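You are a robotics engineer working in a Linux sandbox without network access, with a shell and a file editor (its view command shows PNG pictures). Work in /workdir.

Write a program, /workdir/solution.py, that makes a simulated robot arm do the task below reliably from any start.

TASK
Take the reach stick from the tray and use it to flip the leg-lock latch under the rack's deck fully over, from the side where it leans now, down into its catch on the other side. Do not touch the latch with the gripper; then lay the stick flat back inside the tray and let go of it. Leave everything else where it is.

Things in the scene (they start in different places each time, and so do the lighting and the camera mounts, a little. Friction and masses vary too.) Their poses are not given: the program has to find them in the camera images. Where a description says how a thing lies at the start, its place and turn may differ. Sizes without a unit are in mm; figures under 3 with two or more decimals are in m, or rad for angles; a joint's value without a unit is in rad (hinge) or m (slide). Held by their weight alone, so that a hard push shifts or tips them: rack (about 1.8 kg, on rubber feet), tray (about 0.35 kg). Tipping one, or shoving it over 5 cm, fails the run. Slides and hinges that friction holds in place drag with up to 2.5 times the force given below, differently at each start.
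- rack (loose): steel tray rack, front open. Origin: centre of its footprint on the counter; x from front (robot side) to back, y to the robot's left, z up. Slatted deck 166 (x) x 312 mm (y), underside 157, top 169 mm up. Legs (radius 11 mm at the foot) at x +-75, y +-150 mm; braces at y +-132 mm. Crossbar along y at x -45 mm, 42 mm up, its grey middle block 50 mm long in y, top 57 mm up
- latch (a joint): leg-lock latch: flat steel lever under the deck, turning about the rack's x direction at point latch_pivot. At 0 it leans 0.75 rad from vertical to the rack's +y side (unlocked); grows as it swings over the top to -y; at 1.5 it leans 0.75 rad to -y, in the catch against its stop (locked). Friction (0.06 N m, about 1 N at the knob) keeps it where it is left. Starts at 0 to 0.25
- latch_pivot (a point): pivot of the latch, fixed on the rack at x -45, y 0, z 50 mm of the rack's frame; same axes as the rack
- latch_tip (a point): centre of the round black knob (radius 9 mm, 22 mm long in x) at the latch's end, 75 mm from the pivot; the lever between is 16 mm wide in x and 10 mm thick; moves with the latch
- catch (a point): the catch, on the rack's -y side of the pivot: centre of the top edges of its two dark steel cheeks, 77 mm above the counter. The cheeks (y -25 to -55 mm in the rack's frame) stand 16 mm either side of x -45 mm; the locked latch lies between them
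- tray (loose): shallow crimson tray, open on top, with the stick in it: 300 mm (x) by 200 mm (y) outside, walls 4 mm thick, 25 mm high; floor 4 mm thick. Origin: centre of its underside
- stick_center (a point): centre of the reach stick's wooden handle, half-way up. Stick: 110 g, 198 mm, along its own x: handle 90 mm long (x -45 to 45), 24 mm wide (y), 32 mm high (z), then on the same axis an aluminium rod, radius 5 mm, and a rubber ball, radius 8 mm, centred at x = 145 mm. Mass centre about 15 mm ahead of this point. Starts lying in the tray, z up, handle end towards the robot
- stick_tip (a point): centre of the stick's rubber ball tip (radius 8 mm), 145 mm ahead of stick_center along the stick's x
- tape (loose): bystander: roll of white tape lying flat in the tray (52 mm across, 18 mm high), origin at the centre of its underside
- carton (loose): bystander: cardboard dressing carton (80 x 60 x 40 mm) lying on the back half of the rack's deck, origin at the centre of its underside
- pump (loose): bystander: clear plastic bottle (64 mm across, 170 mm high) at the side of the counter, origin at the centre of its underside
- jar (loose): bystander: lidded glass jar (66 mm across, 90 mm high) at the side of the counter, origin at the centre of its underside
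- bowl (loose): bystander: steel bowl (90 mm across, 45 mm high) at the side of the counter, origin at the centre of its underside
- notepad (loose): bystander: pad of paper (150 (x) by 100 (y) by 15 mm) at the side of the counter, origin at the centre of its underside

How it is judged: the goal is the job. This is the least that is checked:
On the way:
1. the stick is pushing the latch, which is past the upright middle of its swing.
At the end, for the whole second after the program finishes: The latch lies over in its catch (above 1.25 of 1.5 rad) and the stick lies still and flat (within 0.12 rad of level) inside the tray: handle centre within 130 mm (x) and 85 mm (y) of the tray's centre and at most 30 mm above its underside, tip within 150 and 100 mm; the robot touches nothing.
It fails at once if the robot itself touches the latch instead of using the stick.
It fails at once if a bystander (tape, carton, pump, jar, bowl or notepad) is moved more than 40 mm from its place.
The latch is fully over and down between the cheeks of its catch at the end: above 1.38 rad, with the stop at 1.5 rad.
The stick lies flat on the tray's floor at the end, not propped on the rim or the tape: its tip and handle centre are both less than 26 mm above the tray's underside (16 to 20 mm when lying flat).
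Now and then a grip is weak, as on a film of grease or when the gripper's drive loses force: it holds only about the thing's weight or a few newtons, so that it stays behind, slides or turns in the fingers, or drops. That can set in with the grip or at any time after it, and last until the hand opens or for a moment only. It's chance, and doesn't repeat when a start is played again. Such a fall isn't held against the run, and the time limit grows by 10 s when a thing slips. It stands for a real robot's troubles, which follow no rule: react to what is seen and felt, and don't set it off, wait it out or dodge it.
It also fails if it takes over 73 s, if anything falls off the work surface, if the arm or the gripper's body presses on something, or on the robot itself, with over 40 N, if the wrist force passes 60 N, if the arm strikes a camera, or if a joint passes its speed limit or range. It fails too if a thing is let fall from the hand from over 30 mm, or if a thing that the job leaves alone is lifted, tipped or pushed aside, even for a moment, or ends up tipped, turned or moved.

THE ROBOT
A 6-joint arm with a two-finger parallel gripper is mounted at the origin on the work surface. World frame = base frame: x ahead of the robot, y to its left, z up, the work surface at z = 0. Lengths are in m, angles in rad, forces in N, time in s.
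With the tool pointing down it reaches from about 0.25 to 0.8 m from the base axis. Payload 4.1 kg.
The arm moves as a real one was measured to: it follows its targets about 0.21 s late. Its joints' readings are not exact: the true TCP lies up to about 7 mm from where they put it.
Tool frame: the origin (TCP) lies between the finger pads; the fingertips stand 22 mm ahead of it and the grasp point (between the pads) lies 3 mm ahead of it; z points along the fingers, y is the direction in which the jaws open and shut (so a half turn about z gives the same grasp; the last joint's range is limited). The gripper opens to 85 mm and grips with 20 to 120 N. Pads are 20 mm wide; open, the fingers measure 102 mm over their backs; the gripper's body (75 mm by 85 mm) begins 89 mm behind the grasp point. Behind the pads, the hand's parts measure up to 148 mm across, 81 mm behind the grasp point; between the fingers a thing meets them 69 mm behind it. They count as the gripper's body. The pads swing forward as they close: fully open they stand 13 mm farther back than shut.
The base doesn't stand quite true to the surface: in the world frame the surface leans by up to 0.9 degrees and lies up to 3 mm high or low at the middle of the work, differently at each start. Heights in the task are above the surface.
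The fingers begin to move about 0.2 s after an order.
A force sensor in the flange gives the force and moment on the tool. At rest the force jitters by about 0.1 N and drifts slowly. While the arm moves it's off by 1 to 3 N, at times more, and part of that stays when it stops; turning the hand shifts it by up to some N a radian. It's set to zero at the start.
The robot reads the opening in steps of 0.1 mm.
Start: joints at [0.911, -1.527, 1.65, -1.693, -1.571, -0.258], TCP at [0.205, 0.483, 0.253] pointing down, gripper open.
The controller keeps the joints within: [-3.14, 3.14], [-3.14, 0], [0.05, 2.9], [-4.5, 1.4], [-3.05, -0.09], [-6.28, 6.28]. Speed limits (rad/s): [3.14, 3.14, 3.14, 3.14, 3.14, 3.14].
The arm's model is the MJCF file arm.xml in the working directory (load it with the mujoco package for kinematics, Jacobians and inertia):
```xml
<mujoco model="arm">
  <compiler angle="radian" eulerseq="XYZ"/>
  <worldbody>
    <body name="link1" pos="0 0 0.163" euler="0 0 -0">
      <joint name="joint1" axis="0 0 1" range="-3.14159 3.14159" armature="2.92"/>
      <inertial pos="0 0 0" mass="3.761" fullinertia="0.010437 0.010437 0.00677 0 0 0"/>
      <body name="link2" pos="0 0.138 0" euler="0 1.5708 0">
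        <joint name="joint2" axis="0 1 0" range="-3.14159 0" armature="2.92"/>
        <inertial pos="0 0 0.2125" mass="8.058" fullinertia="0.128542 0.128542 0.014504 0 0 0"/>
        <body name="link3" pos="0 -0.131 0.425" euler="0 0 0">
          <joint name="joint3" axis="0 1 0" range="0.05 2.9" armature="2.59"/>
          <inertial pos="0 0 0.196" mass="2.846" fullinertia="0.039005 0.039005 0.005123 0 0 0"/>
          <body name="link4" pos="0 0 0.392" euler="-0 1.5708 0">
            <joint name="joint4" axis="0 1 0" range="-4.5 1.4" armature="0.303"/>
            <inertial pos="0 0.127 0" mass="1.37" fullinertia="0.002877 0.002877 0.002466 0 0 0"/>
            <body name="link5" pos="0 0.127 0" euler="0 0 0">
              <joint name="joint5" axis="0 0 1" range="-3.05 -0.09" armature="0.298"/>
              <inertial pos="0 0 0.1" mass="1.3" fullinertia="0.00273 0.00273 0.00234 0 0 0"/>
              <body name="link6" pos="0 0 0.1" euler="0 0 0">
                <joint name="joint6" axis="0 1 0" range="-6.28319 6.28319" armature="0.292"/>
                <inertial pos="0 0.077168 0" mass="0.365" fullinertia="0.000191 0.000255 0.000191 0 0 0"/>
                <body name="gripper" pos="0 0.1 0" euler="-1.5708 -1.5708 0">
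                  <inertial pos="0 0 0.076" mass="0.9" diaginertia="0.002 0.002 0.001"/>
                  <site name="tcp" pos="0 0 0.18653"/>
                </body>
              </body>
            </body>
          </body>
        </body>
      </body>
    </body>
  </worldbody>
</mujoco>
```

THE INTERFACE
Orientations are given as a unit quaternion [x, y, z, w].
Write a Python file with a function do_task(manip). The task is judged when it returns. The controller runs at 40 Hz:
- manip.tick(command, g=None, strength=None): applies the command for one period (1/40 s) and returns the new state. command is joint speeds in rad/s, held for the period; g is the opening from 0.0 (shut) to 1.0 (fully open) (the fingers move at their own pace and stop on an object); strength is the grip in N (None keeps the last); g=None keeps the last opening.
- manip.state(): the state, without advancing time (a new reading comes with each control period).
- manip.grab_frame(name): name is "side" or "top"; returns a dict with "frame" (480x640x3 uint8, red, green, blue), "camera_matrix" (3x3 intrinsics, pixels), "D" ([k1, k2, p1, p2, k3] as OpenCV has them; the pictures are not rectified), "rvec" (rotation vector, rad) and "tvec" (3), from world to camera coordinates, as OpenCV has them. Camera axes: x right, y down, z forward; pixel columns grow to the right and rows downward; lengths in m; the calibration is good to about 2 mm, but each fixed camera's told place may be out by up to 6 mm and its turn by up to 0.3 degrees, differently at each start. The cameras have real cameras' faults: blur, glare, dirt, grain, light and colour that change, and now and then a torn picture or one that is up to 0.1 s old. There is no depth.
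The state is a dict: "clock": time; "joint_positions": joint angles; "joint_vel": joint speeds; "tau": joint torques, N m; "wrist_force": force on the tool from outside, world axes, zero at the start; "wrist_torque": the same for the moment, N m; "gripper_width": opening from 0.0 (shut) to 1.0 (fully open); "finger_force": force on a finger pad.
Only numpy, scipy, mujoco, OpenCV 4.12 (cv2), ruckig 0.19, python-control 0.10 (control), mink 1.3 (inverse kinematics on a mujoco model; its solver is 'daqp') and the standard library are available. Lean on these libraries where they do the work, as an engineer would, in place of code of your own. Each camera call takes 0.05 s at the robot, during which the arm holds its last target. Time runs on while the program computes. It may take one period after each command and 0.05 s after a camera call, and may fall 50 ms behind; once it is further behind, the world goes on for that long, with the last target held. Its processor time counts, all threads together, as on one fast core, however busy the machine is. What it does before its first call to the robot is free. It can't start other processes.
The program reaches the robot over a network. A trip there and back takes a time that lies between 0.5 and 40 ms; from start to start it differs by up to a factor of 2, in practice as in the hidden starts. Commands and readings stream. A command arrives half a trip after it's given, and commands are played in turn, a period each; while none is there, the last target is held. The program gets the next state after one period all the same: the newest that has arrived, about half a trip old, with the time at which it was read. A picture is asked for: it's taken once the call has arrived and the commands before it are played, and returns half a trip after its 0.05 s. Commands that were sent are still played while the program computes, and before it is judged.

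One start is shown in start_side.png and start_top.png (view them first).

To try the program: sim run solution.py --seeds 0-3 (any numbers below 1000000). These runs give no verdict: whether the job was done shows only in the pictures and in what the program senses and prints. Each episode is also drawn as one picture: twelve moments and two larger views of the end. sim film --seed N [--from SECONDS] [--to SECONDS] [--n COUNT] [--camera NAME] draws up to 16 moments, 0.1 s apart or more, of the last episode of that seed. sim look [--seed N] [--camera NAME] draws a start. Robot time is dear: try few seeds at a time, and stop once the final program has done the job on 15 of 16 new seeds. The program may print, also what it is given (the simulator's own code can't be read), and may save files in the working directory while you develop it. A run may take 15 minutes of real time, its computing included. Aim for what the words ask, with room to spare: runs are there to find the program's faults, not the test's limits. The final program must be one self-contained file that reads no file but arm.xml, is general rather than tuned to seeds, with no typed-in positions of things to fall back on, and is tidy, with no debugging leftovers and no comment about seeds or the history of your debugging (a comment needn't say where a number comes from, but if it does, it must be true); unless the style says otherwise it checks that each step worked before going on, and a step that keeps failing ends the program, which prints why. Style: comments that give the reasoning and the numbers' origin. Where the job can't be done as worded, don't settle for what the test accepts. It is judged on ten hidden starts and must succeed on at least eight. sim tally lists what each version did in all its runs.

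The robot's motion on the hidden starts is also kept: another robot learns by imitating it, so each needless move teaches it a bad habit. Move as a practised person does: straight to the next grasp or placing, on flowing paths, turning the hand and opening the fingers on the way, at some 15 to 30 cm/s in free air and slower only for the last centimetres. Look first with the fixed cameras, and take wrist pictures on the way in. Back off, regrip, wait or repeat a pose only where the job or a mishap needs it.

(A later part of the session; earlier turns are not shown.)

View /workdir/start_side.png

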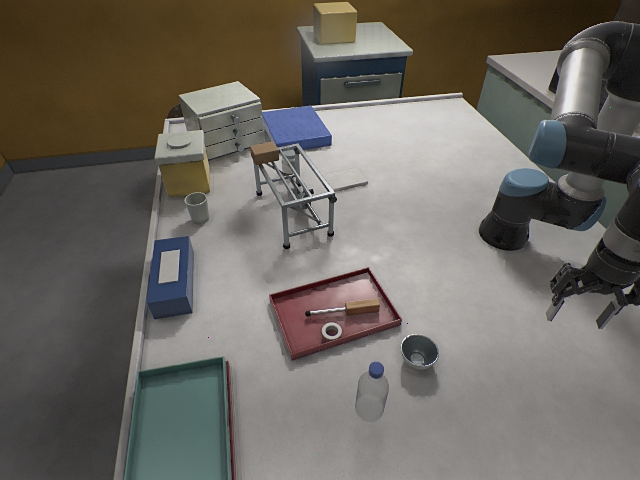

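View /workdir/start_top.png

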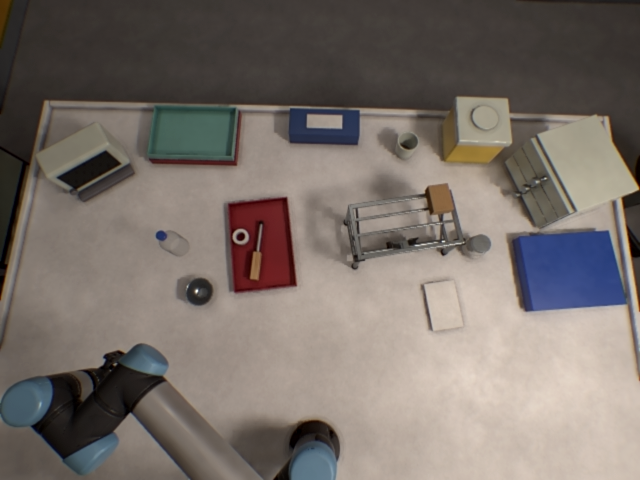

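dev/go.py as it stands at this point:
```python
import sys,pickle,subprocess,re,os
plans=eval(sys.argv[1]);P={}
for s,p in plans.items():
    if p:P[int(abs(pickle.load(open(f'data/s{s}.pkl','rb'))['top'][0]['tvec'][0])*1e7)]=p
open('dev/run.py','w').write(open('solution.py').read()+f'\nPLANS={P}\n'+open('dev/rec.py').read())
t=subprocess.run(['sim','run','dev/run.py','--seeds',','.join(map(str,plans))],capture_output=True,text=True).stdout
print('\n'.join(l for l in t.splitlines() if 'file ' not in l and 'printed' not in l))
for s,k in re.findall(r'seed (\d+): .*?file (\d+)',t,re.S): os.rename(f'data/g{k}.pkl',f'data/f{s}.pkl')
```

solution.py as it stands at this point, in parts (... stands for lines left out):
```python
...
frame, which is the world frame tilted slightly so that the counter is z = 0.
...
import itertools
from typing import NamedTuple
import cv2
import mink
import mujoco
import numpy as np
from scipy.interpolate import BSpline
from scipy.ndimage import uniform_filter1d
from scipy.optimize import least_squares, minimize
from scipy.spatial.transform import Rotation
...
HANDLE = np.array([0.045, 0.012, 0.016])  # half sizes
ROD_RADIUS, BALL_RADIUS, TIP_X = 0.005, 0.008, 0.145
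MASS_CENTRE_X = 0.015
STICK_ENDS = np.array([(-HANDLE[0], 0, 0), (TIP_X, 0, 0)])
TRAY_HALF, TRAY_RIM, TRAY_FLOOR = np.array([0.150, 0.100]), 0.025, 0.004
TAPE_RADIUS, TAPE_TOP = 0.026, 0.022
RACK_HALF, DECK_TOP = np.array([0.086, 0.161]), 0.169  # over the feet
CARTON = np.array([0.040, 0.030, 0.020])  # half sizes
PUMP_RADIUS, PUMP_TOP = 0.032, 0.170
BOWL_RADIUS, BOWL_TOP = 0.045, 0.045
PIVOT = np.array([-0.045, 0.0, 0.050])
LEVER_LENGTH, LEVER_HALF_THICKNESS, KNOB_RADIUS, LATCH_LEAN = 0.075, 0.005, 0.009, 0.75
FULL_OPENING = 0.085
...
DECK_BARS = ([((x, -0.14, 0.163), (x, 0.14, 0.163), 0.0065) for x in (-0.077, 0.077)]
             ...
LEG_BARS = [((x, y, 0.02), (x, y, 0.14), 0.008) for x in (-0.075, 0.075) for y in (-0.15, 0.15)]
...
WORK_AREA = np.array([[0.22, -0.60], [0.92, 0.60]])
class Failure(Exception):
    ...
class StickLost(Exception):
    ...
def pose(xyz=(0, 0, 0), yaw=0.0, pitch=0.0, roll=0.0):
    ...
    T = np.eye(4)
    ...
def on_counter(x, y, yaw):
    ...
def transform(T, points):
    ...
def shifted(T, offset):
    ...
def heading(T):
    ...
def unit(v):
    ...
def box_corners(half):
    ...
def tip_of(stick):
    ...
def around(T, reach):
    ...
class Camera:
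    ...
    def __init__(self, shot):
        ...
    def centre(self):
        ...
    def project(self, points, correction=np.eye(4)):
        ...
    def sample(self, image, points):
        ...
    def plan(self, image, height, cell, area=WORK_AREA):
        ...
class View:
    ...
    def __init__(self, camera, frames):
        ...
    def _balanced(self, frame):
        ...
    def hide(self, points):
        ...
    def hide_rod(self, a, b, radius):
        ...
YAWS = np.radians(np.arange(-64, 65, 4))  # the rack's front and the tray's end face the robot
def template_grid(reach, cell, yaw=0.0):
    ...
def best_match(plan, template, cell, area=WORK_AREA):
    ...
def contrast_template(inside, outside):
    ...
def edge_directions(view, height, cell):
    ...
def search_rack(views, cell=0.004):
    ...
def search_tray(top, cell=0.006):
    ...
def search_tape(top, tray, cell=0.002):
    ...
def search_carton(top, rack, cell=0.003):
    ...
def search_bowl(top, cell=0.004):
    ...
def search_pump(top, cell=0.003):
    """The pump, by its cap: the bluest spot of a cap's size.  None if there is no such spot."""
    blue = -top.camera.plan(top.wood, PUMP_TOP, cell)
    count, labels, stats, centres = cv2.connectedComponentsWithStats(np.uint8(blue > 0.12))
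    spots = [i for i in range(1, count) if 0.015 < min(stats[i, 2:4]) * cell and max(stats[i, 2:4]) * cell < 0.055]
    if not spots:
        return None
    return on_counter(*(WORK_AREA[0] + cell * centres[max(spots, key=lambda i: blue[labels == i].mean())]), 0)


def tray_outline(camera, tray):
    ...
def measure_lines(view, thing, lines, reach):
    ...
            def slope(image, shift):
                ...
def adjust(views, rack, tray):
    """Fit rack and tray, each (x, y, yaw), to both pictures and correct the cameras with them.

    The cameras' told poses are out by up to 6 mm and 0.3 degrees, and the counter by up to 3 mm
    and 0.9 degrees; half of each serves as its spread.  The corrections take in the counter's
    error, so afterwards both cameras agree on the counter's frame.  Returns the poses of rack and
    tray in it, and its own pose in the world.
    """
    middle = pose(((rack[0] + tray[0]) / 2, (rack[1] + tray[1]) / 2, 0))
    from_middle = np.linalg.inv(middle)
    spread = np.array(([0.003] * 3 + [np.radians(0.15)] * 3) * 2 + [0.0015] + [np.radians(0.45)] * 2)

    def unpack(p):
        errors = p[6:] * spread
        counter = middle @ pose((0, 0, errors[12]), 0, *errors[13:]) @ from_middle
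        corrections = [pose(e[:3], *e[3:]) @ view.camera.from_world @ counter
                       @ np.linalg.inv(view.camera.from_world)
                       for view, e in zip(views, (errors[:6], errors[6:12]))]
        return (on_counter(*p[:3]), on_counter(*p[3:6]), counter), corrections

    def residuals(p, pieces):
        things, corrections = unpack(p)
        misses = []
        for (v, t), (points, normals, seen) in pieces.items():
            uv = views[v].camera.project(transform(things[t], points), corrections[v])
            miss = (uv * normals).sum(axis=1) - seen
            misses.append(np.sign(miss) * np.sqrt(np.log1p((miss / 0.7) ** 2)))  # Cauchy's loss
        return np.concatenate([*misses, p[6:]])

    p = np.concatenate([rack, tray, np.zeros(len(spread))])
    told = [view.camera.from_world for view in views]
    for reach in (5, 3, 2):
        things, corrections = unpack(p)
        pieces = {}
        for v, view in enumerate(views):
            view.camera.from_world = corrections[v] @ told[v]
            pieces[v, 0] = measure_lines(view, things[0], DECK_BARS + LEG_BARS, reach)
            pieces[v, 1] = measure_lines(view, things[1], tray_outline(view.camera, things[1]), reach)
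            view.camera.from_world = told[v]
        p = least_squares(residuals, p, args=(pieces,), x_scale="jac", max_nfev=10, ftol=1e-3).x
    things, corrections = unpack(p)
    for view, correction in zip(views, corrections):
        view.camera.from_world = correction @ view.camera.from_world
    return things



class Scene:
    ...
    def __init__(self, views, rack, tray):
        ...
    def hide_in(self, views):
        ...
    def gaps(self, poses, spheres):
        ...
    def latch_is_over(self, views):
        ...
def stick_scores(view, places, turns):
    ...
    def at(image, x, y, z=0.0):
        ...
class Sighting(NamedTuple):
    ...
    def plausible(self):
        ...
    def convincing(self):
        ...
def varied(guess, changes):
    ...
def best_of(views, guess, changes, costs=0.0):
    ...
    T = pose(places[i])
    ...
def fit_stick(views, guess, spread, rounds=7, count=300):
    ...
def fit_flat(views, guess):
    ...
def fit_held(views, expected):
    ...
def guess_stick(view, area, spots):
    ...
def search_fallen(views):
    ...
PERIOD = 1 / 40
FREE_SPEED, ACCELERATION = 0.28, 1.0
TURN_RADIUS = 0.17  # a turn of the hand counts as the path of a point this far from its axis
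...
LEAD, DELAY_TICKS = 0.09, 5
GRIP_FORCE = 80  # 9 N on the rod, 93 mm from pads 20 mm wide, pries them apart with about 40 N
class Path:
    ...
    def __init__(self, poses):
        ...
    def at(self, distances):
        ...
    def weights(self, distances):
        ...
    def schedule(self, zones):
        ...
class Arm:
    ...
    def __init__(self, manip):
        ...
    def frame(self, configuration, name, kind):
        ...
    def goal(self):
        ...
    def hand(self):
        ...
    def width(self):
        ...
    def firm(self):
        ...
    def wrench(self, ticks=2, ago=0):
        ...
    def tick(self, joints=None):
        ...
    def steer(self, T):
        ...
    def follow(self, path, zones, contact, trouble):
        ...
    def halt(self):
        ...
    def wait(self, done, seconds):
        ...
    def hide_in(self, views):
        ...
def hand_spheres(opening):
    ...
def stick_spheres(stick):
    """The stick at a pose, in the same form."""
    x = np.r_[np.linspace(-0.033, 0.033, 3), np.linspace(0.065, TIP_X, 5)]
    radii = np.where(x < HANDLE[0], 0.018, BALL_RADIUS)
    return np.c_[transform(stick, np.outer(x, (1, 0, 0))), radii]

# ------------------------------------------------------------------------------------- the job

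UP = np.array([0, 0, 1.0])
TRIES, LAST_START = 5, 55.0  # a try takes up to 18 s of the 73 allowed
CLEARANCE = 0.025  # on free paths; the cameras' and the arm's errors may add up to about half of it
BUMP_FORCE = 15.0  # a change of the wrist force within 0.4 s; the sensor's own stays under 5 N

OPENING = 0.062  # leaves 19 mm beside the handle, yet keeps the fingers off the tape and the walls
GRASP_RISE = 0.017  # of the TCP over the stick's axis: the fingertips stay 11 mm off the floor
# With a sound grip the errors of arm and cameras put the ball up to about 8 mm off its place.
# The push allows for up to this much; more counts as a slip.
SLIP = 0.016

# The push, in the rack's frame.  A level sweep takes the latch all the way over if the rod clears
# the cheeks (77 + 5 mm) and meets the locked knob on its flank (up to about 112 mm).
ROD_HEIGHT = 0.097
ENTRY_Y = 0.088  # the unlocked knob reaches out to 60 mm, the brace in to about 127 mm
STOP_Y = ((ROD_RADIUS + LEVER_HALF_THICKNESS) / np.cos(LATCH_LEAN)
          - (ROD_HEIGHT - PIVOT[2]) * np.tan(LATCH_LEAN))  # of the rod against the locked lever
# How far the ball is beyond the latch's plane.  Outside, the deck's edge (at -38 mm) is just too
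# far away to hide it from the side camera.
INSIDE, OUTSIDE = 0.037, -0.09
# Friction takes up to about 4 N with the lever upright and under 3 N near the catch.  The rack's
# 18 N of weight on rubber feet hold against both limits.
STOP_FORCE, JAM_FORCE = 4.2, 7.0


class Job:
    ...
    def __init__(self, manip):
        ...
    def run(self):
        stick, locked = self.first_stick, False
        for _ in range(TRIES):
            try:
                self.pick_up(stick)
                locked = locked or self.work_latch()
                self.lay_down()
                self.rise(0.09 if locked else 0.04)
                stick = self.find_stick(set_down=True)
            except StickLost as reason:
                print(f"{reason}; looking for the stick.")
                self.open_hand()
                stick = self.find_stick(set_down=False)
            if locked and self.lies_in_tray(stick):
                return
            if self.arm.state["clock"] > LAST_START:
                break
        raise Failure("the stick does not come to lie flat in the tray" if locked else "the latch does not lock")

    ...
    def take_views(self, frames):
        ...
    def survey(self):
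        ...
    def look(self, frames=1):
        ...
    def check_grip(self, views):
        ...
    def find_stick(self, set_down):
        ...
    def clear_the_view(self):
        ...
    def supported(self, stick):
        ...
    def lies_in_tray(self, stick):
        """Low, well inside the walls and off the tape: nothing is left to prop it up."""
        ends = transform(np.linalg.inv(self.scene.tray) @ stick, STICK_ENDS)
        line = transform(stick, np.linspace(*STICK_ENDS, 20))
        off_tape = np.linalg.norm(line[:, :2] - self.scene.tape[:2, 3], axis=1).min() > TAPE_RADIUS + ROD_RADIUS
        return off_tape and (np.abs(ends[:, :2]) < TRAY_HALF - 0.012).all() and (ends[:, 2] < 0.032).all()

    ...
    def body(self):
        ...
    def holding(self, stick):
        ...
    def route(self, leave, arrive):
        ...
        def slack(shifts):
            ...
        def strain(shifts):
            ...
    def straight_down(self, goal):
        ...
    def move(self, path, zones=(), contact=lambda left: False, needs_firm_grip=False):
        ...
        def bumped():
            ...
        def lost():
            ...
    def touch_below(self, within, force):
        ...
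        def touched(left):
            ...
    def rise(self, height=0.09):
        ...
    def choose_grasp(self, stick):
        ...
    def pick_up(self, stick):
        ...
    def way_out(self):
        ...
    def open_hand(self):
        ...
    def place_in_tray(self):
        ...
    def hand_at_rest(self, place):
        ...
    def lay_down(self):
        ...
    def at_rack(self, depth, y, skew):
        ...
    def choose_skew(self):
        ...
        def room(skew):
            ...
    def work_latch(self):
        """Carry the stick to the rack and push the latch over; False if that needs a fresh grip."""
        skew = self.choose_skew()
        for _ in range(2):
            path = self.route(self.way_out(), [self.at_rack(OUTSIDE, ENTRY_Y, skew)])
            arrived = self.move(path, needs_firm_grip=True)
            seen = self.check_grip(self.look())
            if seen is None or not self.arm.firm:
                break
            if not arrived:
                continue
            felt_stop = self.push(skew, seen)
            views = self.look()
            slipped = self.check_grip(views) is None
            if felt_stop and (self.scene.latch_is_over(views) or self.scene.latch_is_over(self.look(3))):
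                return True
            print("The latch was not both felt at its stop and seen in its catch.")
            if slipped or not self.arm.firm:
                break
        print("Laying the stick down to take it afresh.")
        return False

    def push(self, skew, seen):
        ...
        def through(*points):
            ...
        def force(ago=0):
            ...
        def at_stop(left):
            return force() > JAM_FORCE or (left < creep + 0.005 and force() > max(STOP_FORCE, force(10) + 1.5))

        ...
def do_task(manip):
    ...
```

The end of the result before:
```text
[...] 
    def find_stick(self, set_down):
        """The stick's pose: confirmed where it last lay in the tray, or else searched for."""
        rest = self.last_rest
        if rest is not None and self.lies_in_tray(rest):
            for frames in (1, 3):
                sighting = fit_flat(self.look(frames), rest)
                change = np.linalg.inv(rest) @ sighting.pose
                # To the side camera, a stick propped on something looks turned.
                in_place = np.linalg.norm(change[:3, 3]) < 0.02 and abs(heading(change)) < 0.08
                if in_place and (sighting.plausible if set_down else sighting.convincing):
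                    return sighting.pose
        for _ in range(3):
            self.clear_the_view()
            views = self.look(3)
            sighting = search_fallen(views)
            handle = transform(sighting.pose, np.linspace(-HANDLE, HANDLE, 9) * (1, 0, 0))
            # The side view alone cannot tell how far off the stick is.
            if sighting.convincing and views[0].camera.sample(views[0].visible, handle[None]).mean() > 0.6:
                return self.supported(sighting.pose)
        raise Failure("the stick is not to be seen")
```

```bash
cd /workdir; python - <<'E'
import re
s=open('solution.py').read()
def rep(a,b):
    global s
    assert s.count(a)==1,(s.count(a),a); s=s.replace(a,b)
rep('''    spots = [i for i in range(1, count) if 0.015 < min(stats[i, 2:4]) * cell and max(stats[i, 2:4]) * cell < 0.055]
    if not spots:
        return None
    return on_counter(*(WORK_AREA[0] + cell * centres[max(spots, key=lambda i: blue[labels == i].mean())]), 0)
''','''    sizes = stats[:, 2:4] * cell
    spots = [i for i in range(1, count) if 0.015 < sizes[i].min() and sizes[i].max() < 0.055]
    if not spots:
        return None
    cap = max(spots, key=lambda i: blue[labels == i].mean())
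    return on_counter(*(WORK_AREA[0] + cell * centres[cap]), 0)
''')
rep('''        raise Failure("the stick does not come to lie flat in the tray" if locked else "the latch does not lock")''','''        raise Failure("the stick will not lie flat in the tray" if locked else "the latch does not lock")''')
rep('''        off_tape = np.linalg.norm(line[:, :2] - self.scene.tape[:2, 3], axis=1).min() > TAPE_RADIUS + ROD_RADIUS
        return off_tape and (np.abs(ends[:, :2]) < TRAY_HALF - 0.012).all() and (ends[:, 2] < 0.032).all()
''','''        from_tape = np.linalg.norm(line[:, :2] - self.scene.tape[:2, 3], axis=1).min()
        inside = (np.abs(ends[:, :2]) < TRAY_HALF - 0.012).all()
        return inside and from_tape > TAPE_RADIUS + ROD_RADIUS and (ends[:, 2] < 0.032).all()
''')
rep('''            return force() > JAM_FORCE or (left < creep + 0.005 and force() > max(STOP_FORCE, force(10) + 1.5))
''','''            creeping = left < creep + 0.005
            return force() > JAM_FORCE or (creeping and force() > max(STOP_FORCE, force(ago=10) + 1.5))
''')
rep("TRIES, LAST_START = 5, 55.0  # a try takes up to 18 s of the 73 allowed","TRIES, LAST_START = 5, 50.0  # a try with two pushes takes up to about 23 s of the 73 allowed")
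rep("the sensor's own stays under 5 N","the sensor's own is a few N")
rep('''# With a sound grip the errors of arm and cameras put the ball up to about 8 mm off its place.
# The push allows for up to this much; more counts as a slip.''','''# With a sound grip the ball is usually seen within 8 mm of its place, for the errors of arm and
# cameras.  The push allows for up to twice that; more counts as a slip.''')
rep('''# How far the ball is beyond the latch's plane.  Outside, the deck's edge (at -38 mm) is just too
# far away to hide it from the side camera.''','''# How far the ball is beyond the latch's plane.  Outside it is 52 mm short of the deck's edge,
# which then seldom hides it from the side camera.''')
rep('''        skew = self.choose_skew()
        for _ in range(2):''','''        skew, stops = self.choose_skew(), 0
        for _ in range(2):''')
rep('''            if felt_stop and (self.scene.latch_is_over(views) or self.scene.latch_is_over(self.look(3))):
                return True
''','''            stops += felt_stop
            if stops == 2:  # felt twice at its place, the stop is sure even if glare hides the latch
                return True
            if felt_stop and (self.scene.latch_is_over(views) or self.scene.latch_is_over(self.look(3))):
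                return True
''')
rep("    return things\n\n\n\nclass Scene","    return things\n\n\nclass Scene")
rep("radii]\n\n# ---","radii]\n\n\n# ---")
rep("sqrt","sqrt") if False else None
open('solution.py','w').write(s)
import collections
print([k for k,v in collections.Counter(re.findall(r'^\s*(?:def|class) (\w+)',s,re.M)).items() if v>1],s.count('\n'))
E
grep -n "^class \|^def \|^# ---" solution.py; grep -n -i "dbg\|MARK(\|seed" solution.py; python dev/go.py "{0:('lay_down',0.55,.3),13:('lay_down',1.35,.3)}"
```

```text
['__init__', 'hide_in', 'at'] 1210
53:class Failure(Exception):
57:class StickLost(Exception):
61:# ------------------------------------------------------------------------------------ geometry
63:def pose(xyz=(0, 0, 0), yaw=0.0, pitch=0.0, roll=0.0):
71:def on_counter(x, y, yaw):
75:def transform(T, points):
79:def shifted(T, offset):
83:def heading(T):
87:def unit(v):
91:def box_corners(half):
95:def tip_of(stick):
99:def around(T, reach):
104:# ------------------------------------------------------------------------------------ pictures
106:class Camera:
139:class View:
183:# ---------------------------------------------------------------------- the things that stay put
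188:def template_grid(reach, cell, yaw=0.0):
195:def best_match(plan, template, cell, area=WORK_AREA):
202:def contrast_template(inside, outside):
206:def edge_directions(view, height, cell):
216:def search_rack(views, cell=0.004):
231:def search_tray(top, cell=0.006):
244:def search_tape(top, tray, cell=0.002):
254:def search_carton(top, rack, cell=0.003):
264:def search_bowl(top, cell=0.004):
276:def search_pump(top, cell=0.003):
288:def tray_outline(camera, tray):
300:def measure_lines(view, thing, lines, reach):
339:def adjust(views, rack, tray):
385:class Scene:
453:# ----------------------------------------------------------------------------------- the stick
455:def stick_scores(view, places, turns):
498:class Sighting(NamedTuple):
514:def varied(guess, changes):
519:def best_of(views, guess, changes, costs=0.0):
529:def fit_stick(views, guess, spread, rounds=7, count=300):
543:def fit_flat(views, guess):
548:def fit_held(views, expected):
559:def guess_stick(view, area, spots):
575:def search_fallen(views):
594:# ------------------------------------------------------------------------------------- the arm
605:class Path:
652:class Arm:
762:def hand_spheres(opening):
771:def stick_spheres(stick):
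778:# ------------------------------------------------------------------------------------- the job
805:class Job:
1205:def do_task(manip):
seed 0: ran (24.36 s, 1.39 s of it while the program computed)
  peaks (forces smoothed over 0.04 s; joint_speed as a share of its limit): {'wrist_N': 17.26, 'joint_speed': 0.27}
    plan ('lay_down', 0.55, 0.3)
       fit_flat 0.76 [ 0. -5.  0.] [0. 0. 0.]
       fit_held 0.55 [ 1. -3.  6.] [ 1. -4.  2.]
       push True t=9.2
       fit_held 0.64 [-0. -5.  1.] [-0. -2.  4.]
       work_latch True t=9.2
    The fingers are empty; looking for the stick.
       search 0.54 [0.487 0.101 0.012] [-0.13  0.2  -0.02]
       search 0.57 [0.49  0.104 0.015] [-0.06  0.12 -0.01]
       laid t=22.0
       fit_flat 0.63 [ 2. -5.  0.] [ 2. -2.  0.]
    Done: the latch is in its catch and the stick lies in the tray.
seed 13: ran (25.14 s, 1.01 s of it while the program computed)
  peaks (forces smoothed over 0.04 s; joint_speed as a share of its limit): {'wrist_N': 13.99, 'joint_speed': 0.37}
    plan ('lay_down', 1.35, 0.3)
       fit_flat 0.95 [-2. -0.  0.] [-2. -1.  0.]
       fit_held 0.59 [-1. -1.  2.] [-1. -1. -1.]
       push True t=11.5
       fit_held 0.59 [ 0. -2.  1.] [ 0. -2.  4.]
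       work_latch True t=11.5
    The fingers are empty; looking for the stick.
       search 0.89 [ 0.513 -0.102  0.037] [-0.43  0.17 -0.  ]
       laid t=22.8
       fit_flat 0.52 [-3. -4.  0.] [-3.  4.  0.]
    Done: the latch is in its catch and the stick lies in the tray.
seed 0 drawn, picture: /workdir/pics/film_47_0.png
seed 13 drawn, picture: /workdir/pics/film_47_13.png
2 run
```

```bash
cd /workdir; md5sum solution.py; sim run solution.py --seeds 100-107 | tee /tmp/o1.txt | grep -v "printed\|drawn"
cat > dev/ends.py <<'E'
import re,sys,cv2,numpy as np
ims=[]
for s,f in re.findall(r'seed (\d+) drawn, picture: (\S+)',open(sys.argv[1]).read()):
    im=cv2.imread(f)[675:]
    o=np.hstack([im[120:320,130:460],im[110:400,730:1020][::1][:, :]if 0 else cv2.resize(im[110:400,730:1020],(200,200))]) if 0 else None
    a=cv2.resize(im[130:320,140:460],None,fx=1.8,fy=1.8,interpolation=cv2.INTER_CUBIC);b=cv2.resize(im[115:385,770:1040],(a.shape[0],)*2,interpolation=cv2.INTER_CUBIC)
    o=np.hstack([a,b]);cv2.putText(o,s,(5,22),0,.8,(0,255,0),2);ims.append(o)
cv2.imwrite('/tmp/e.png',np.vstack([np.hstack(ims[i:i+2]) for i in range(0,len(ims),2)]))
E
python dev/ends.py /tmp/o1.txt
```

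View /tmp/e.png

```text
c90065870cdc7c91379d51072381b156  solution.py
seed 100: ran (14.97 s, 0.26 s of it while the program computed)
  peaks (forces smoothed over 0.04 s; joint_speed as a share of its limit): {'wrist_N': 12.46, 'joint_speed': 0.22}
    Done: the latch is in its catch and the stick lies in the tray.
seed 101: ran (17.66 s, 0.33 s of it while the program computed)
  peaks (forces smoothed over 0.04 s; joint_speed as a share of its limit): {'wrist_N': 13.17, 'joint_speed': 0.25}
    Done: the latch is in its catch and the stick lies in the tray.
seed 102: ran (15.98 s, 0.33 s of it while the program computed)
  peaks (forces smoothed over 0.04 s; joint_speed as a share of its limit): {'wrist_N': 17.87, 'joint_speed': 0.27}
    Done: the latch is in its catch and the stick lies in the tray.
seed 103: ran (16.56 s, 0.3 s of it while the program computed)
  peaks (forces smoothed over 0.04 s; joint_speed as a share of its limit): {'wrist_N': 15.27, 'joint_speed': 0.24}
    Done: the latch is in its catch and the stick lies in the tray.
seed 104: ran (15.59 s, 0.37 s of it while the program computed)
  peaks (forces smoothed over 0.04 s; joint_speed as a share of its limit): {'wrist_N': 14.0, 'joint_speed': 0.23}
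    Done: the latch is in its catch and the stick lies in the tray.
seed 105: ran (14.87 s, 0.36 s of it while the program computed)
  peaks (forces smoothed over 0.04 s; joint_speed as a share of its limit): {'wrist_N': 12.69, 'joint_speed': 0.25}
    Done: the latch is in its catch and the stick lies in the tray.
seed 106: ran (28.57 s, 0.42 s of it while the program computed)
  peaks (forces smoothed over 0.04 s; joint_speed as a share of its limit): {'wrist_N': 30.73, 'joint_speed': 0.3}
    The stick has slipped in the fingers.
    Laying the stick down to take it afresh.
    The stick met something on its way to the tray.
    The stick has slipped in the fingers.
    Done: the latch is in its catch and the stick lies in the tray.
seed 107: ran (15.97 s, 0.34 s of it while the program computed)
  peaks (forces smoothed over 0.04 s; joint_speed as a share of its limit): {'wrist_N': 13.02, 'joint_speed': 0.22}
    Done: the latch is in its catch and the stick lies in the tray.
8 run
```

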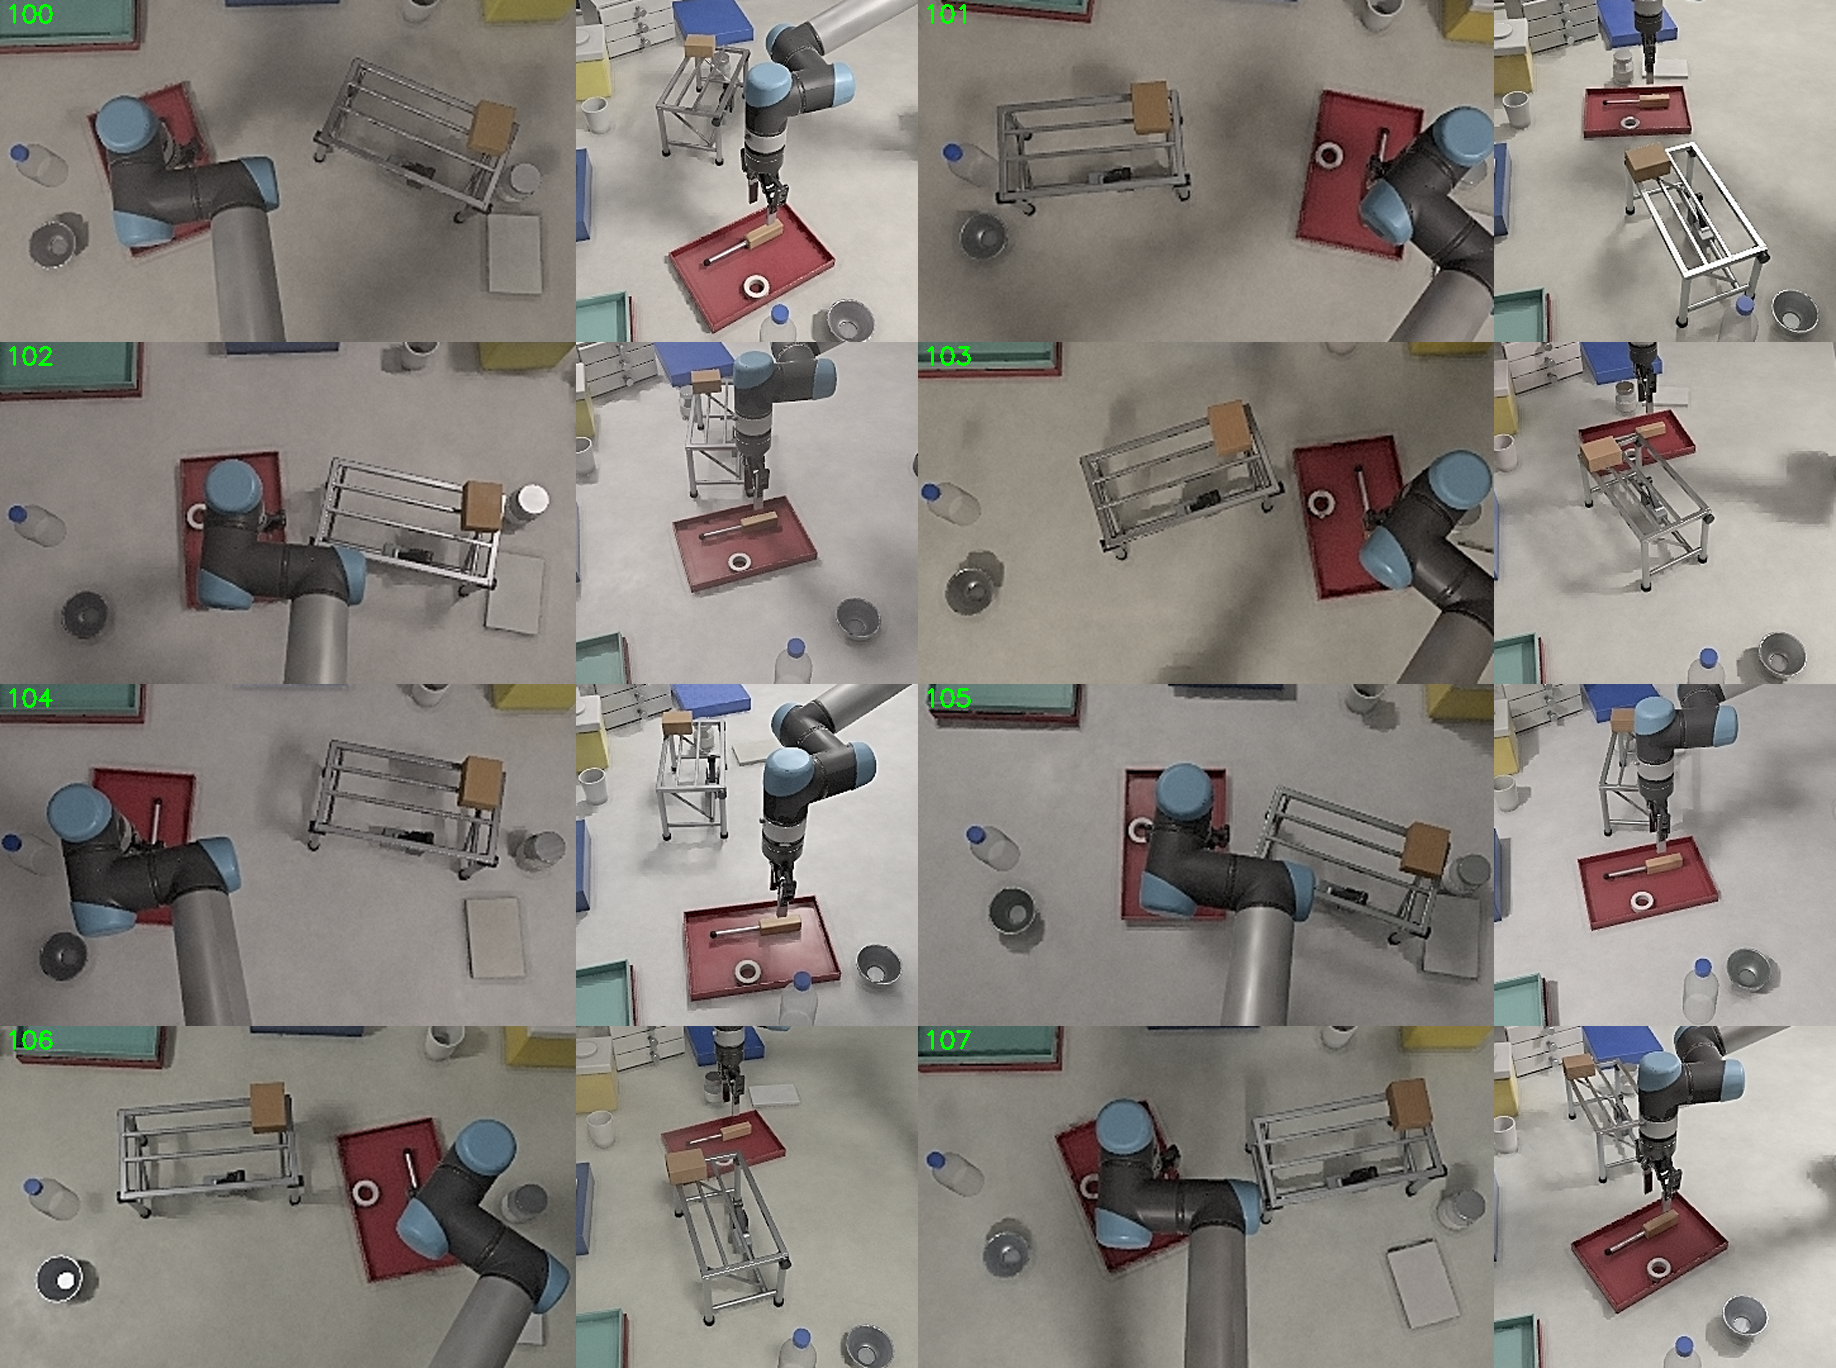

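```bash
cd /workdir; sim film --seed 106 --from 4.5 --to 16 --n 16; sim tally | tail -2
```

```text
picture: /workdir/pics/part_2_106.png
version 11, dev/run.py: 2 runs, on seeds 0,13; peak wrist force 17 N, highest fall 50 mm, largest shift of a thing to be left alone 0 mm
version 12, solution.py as it stands: 8 runs, on seeds 100-107; peak wrist force 31 N, highest fall 0 mm, largest shift of a thing to be left alone 1 mm
```

View /workdir/pics/part_2_106.png

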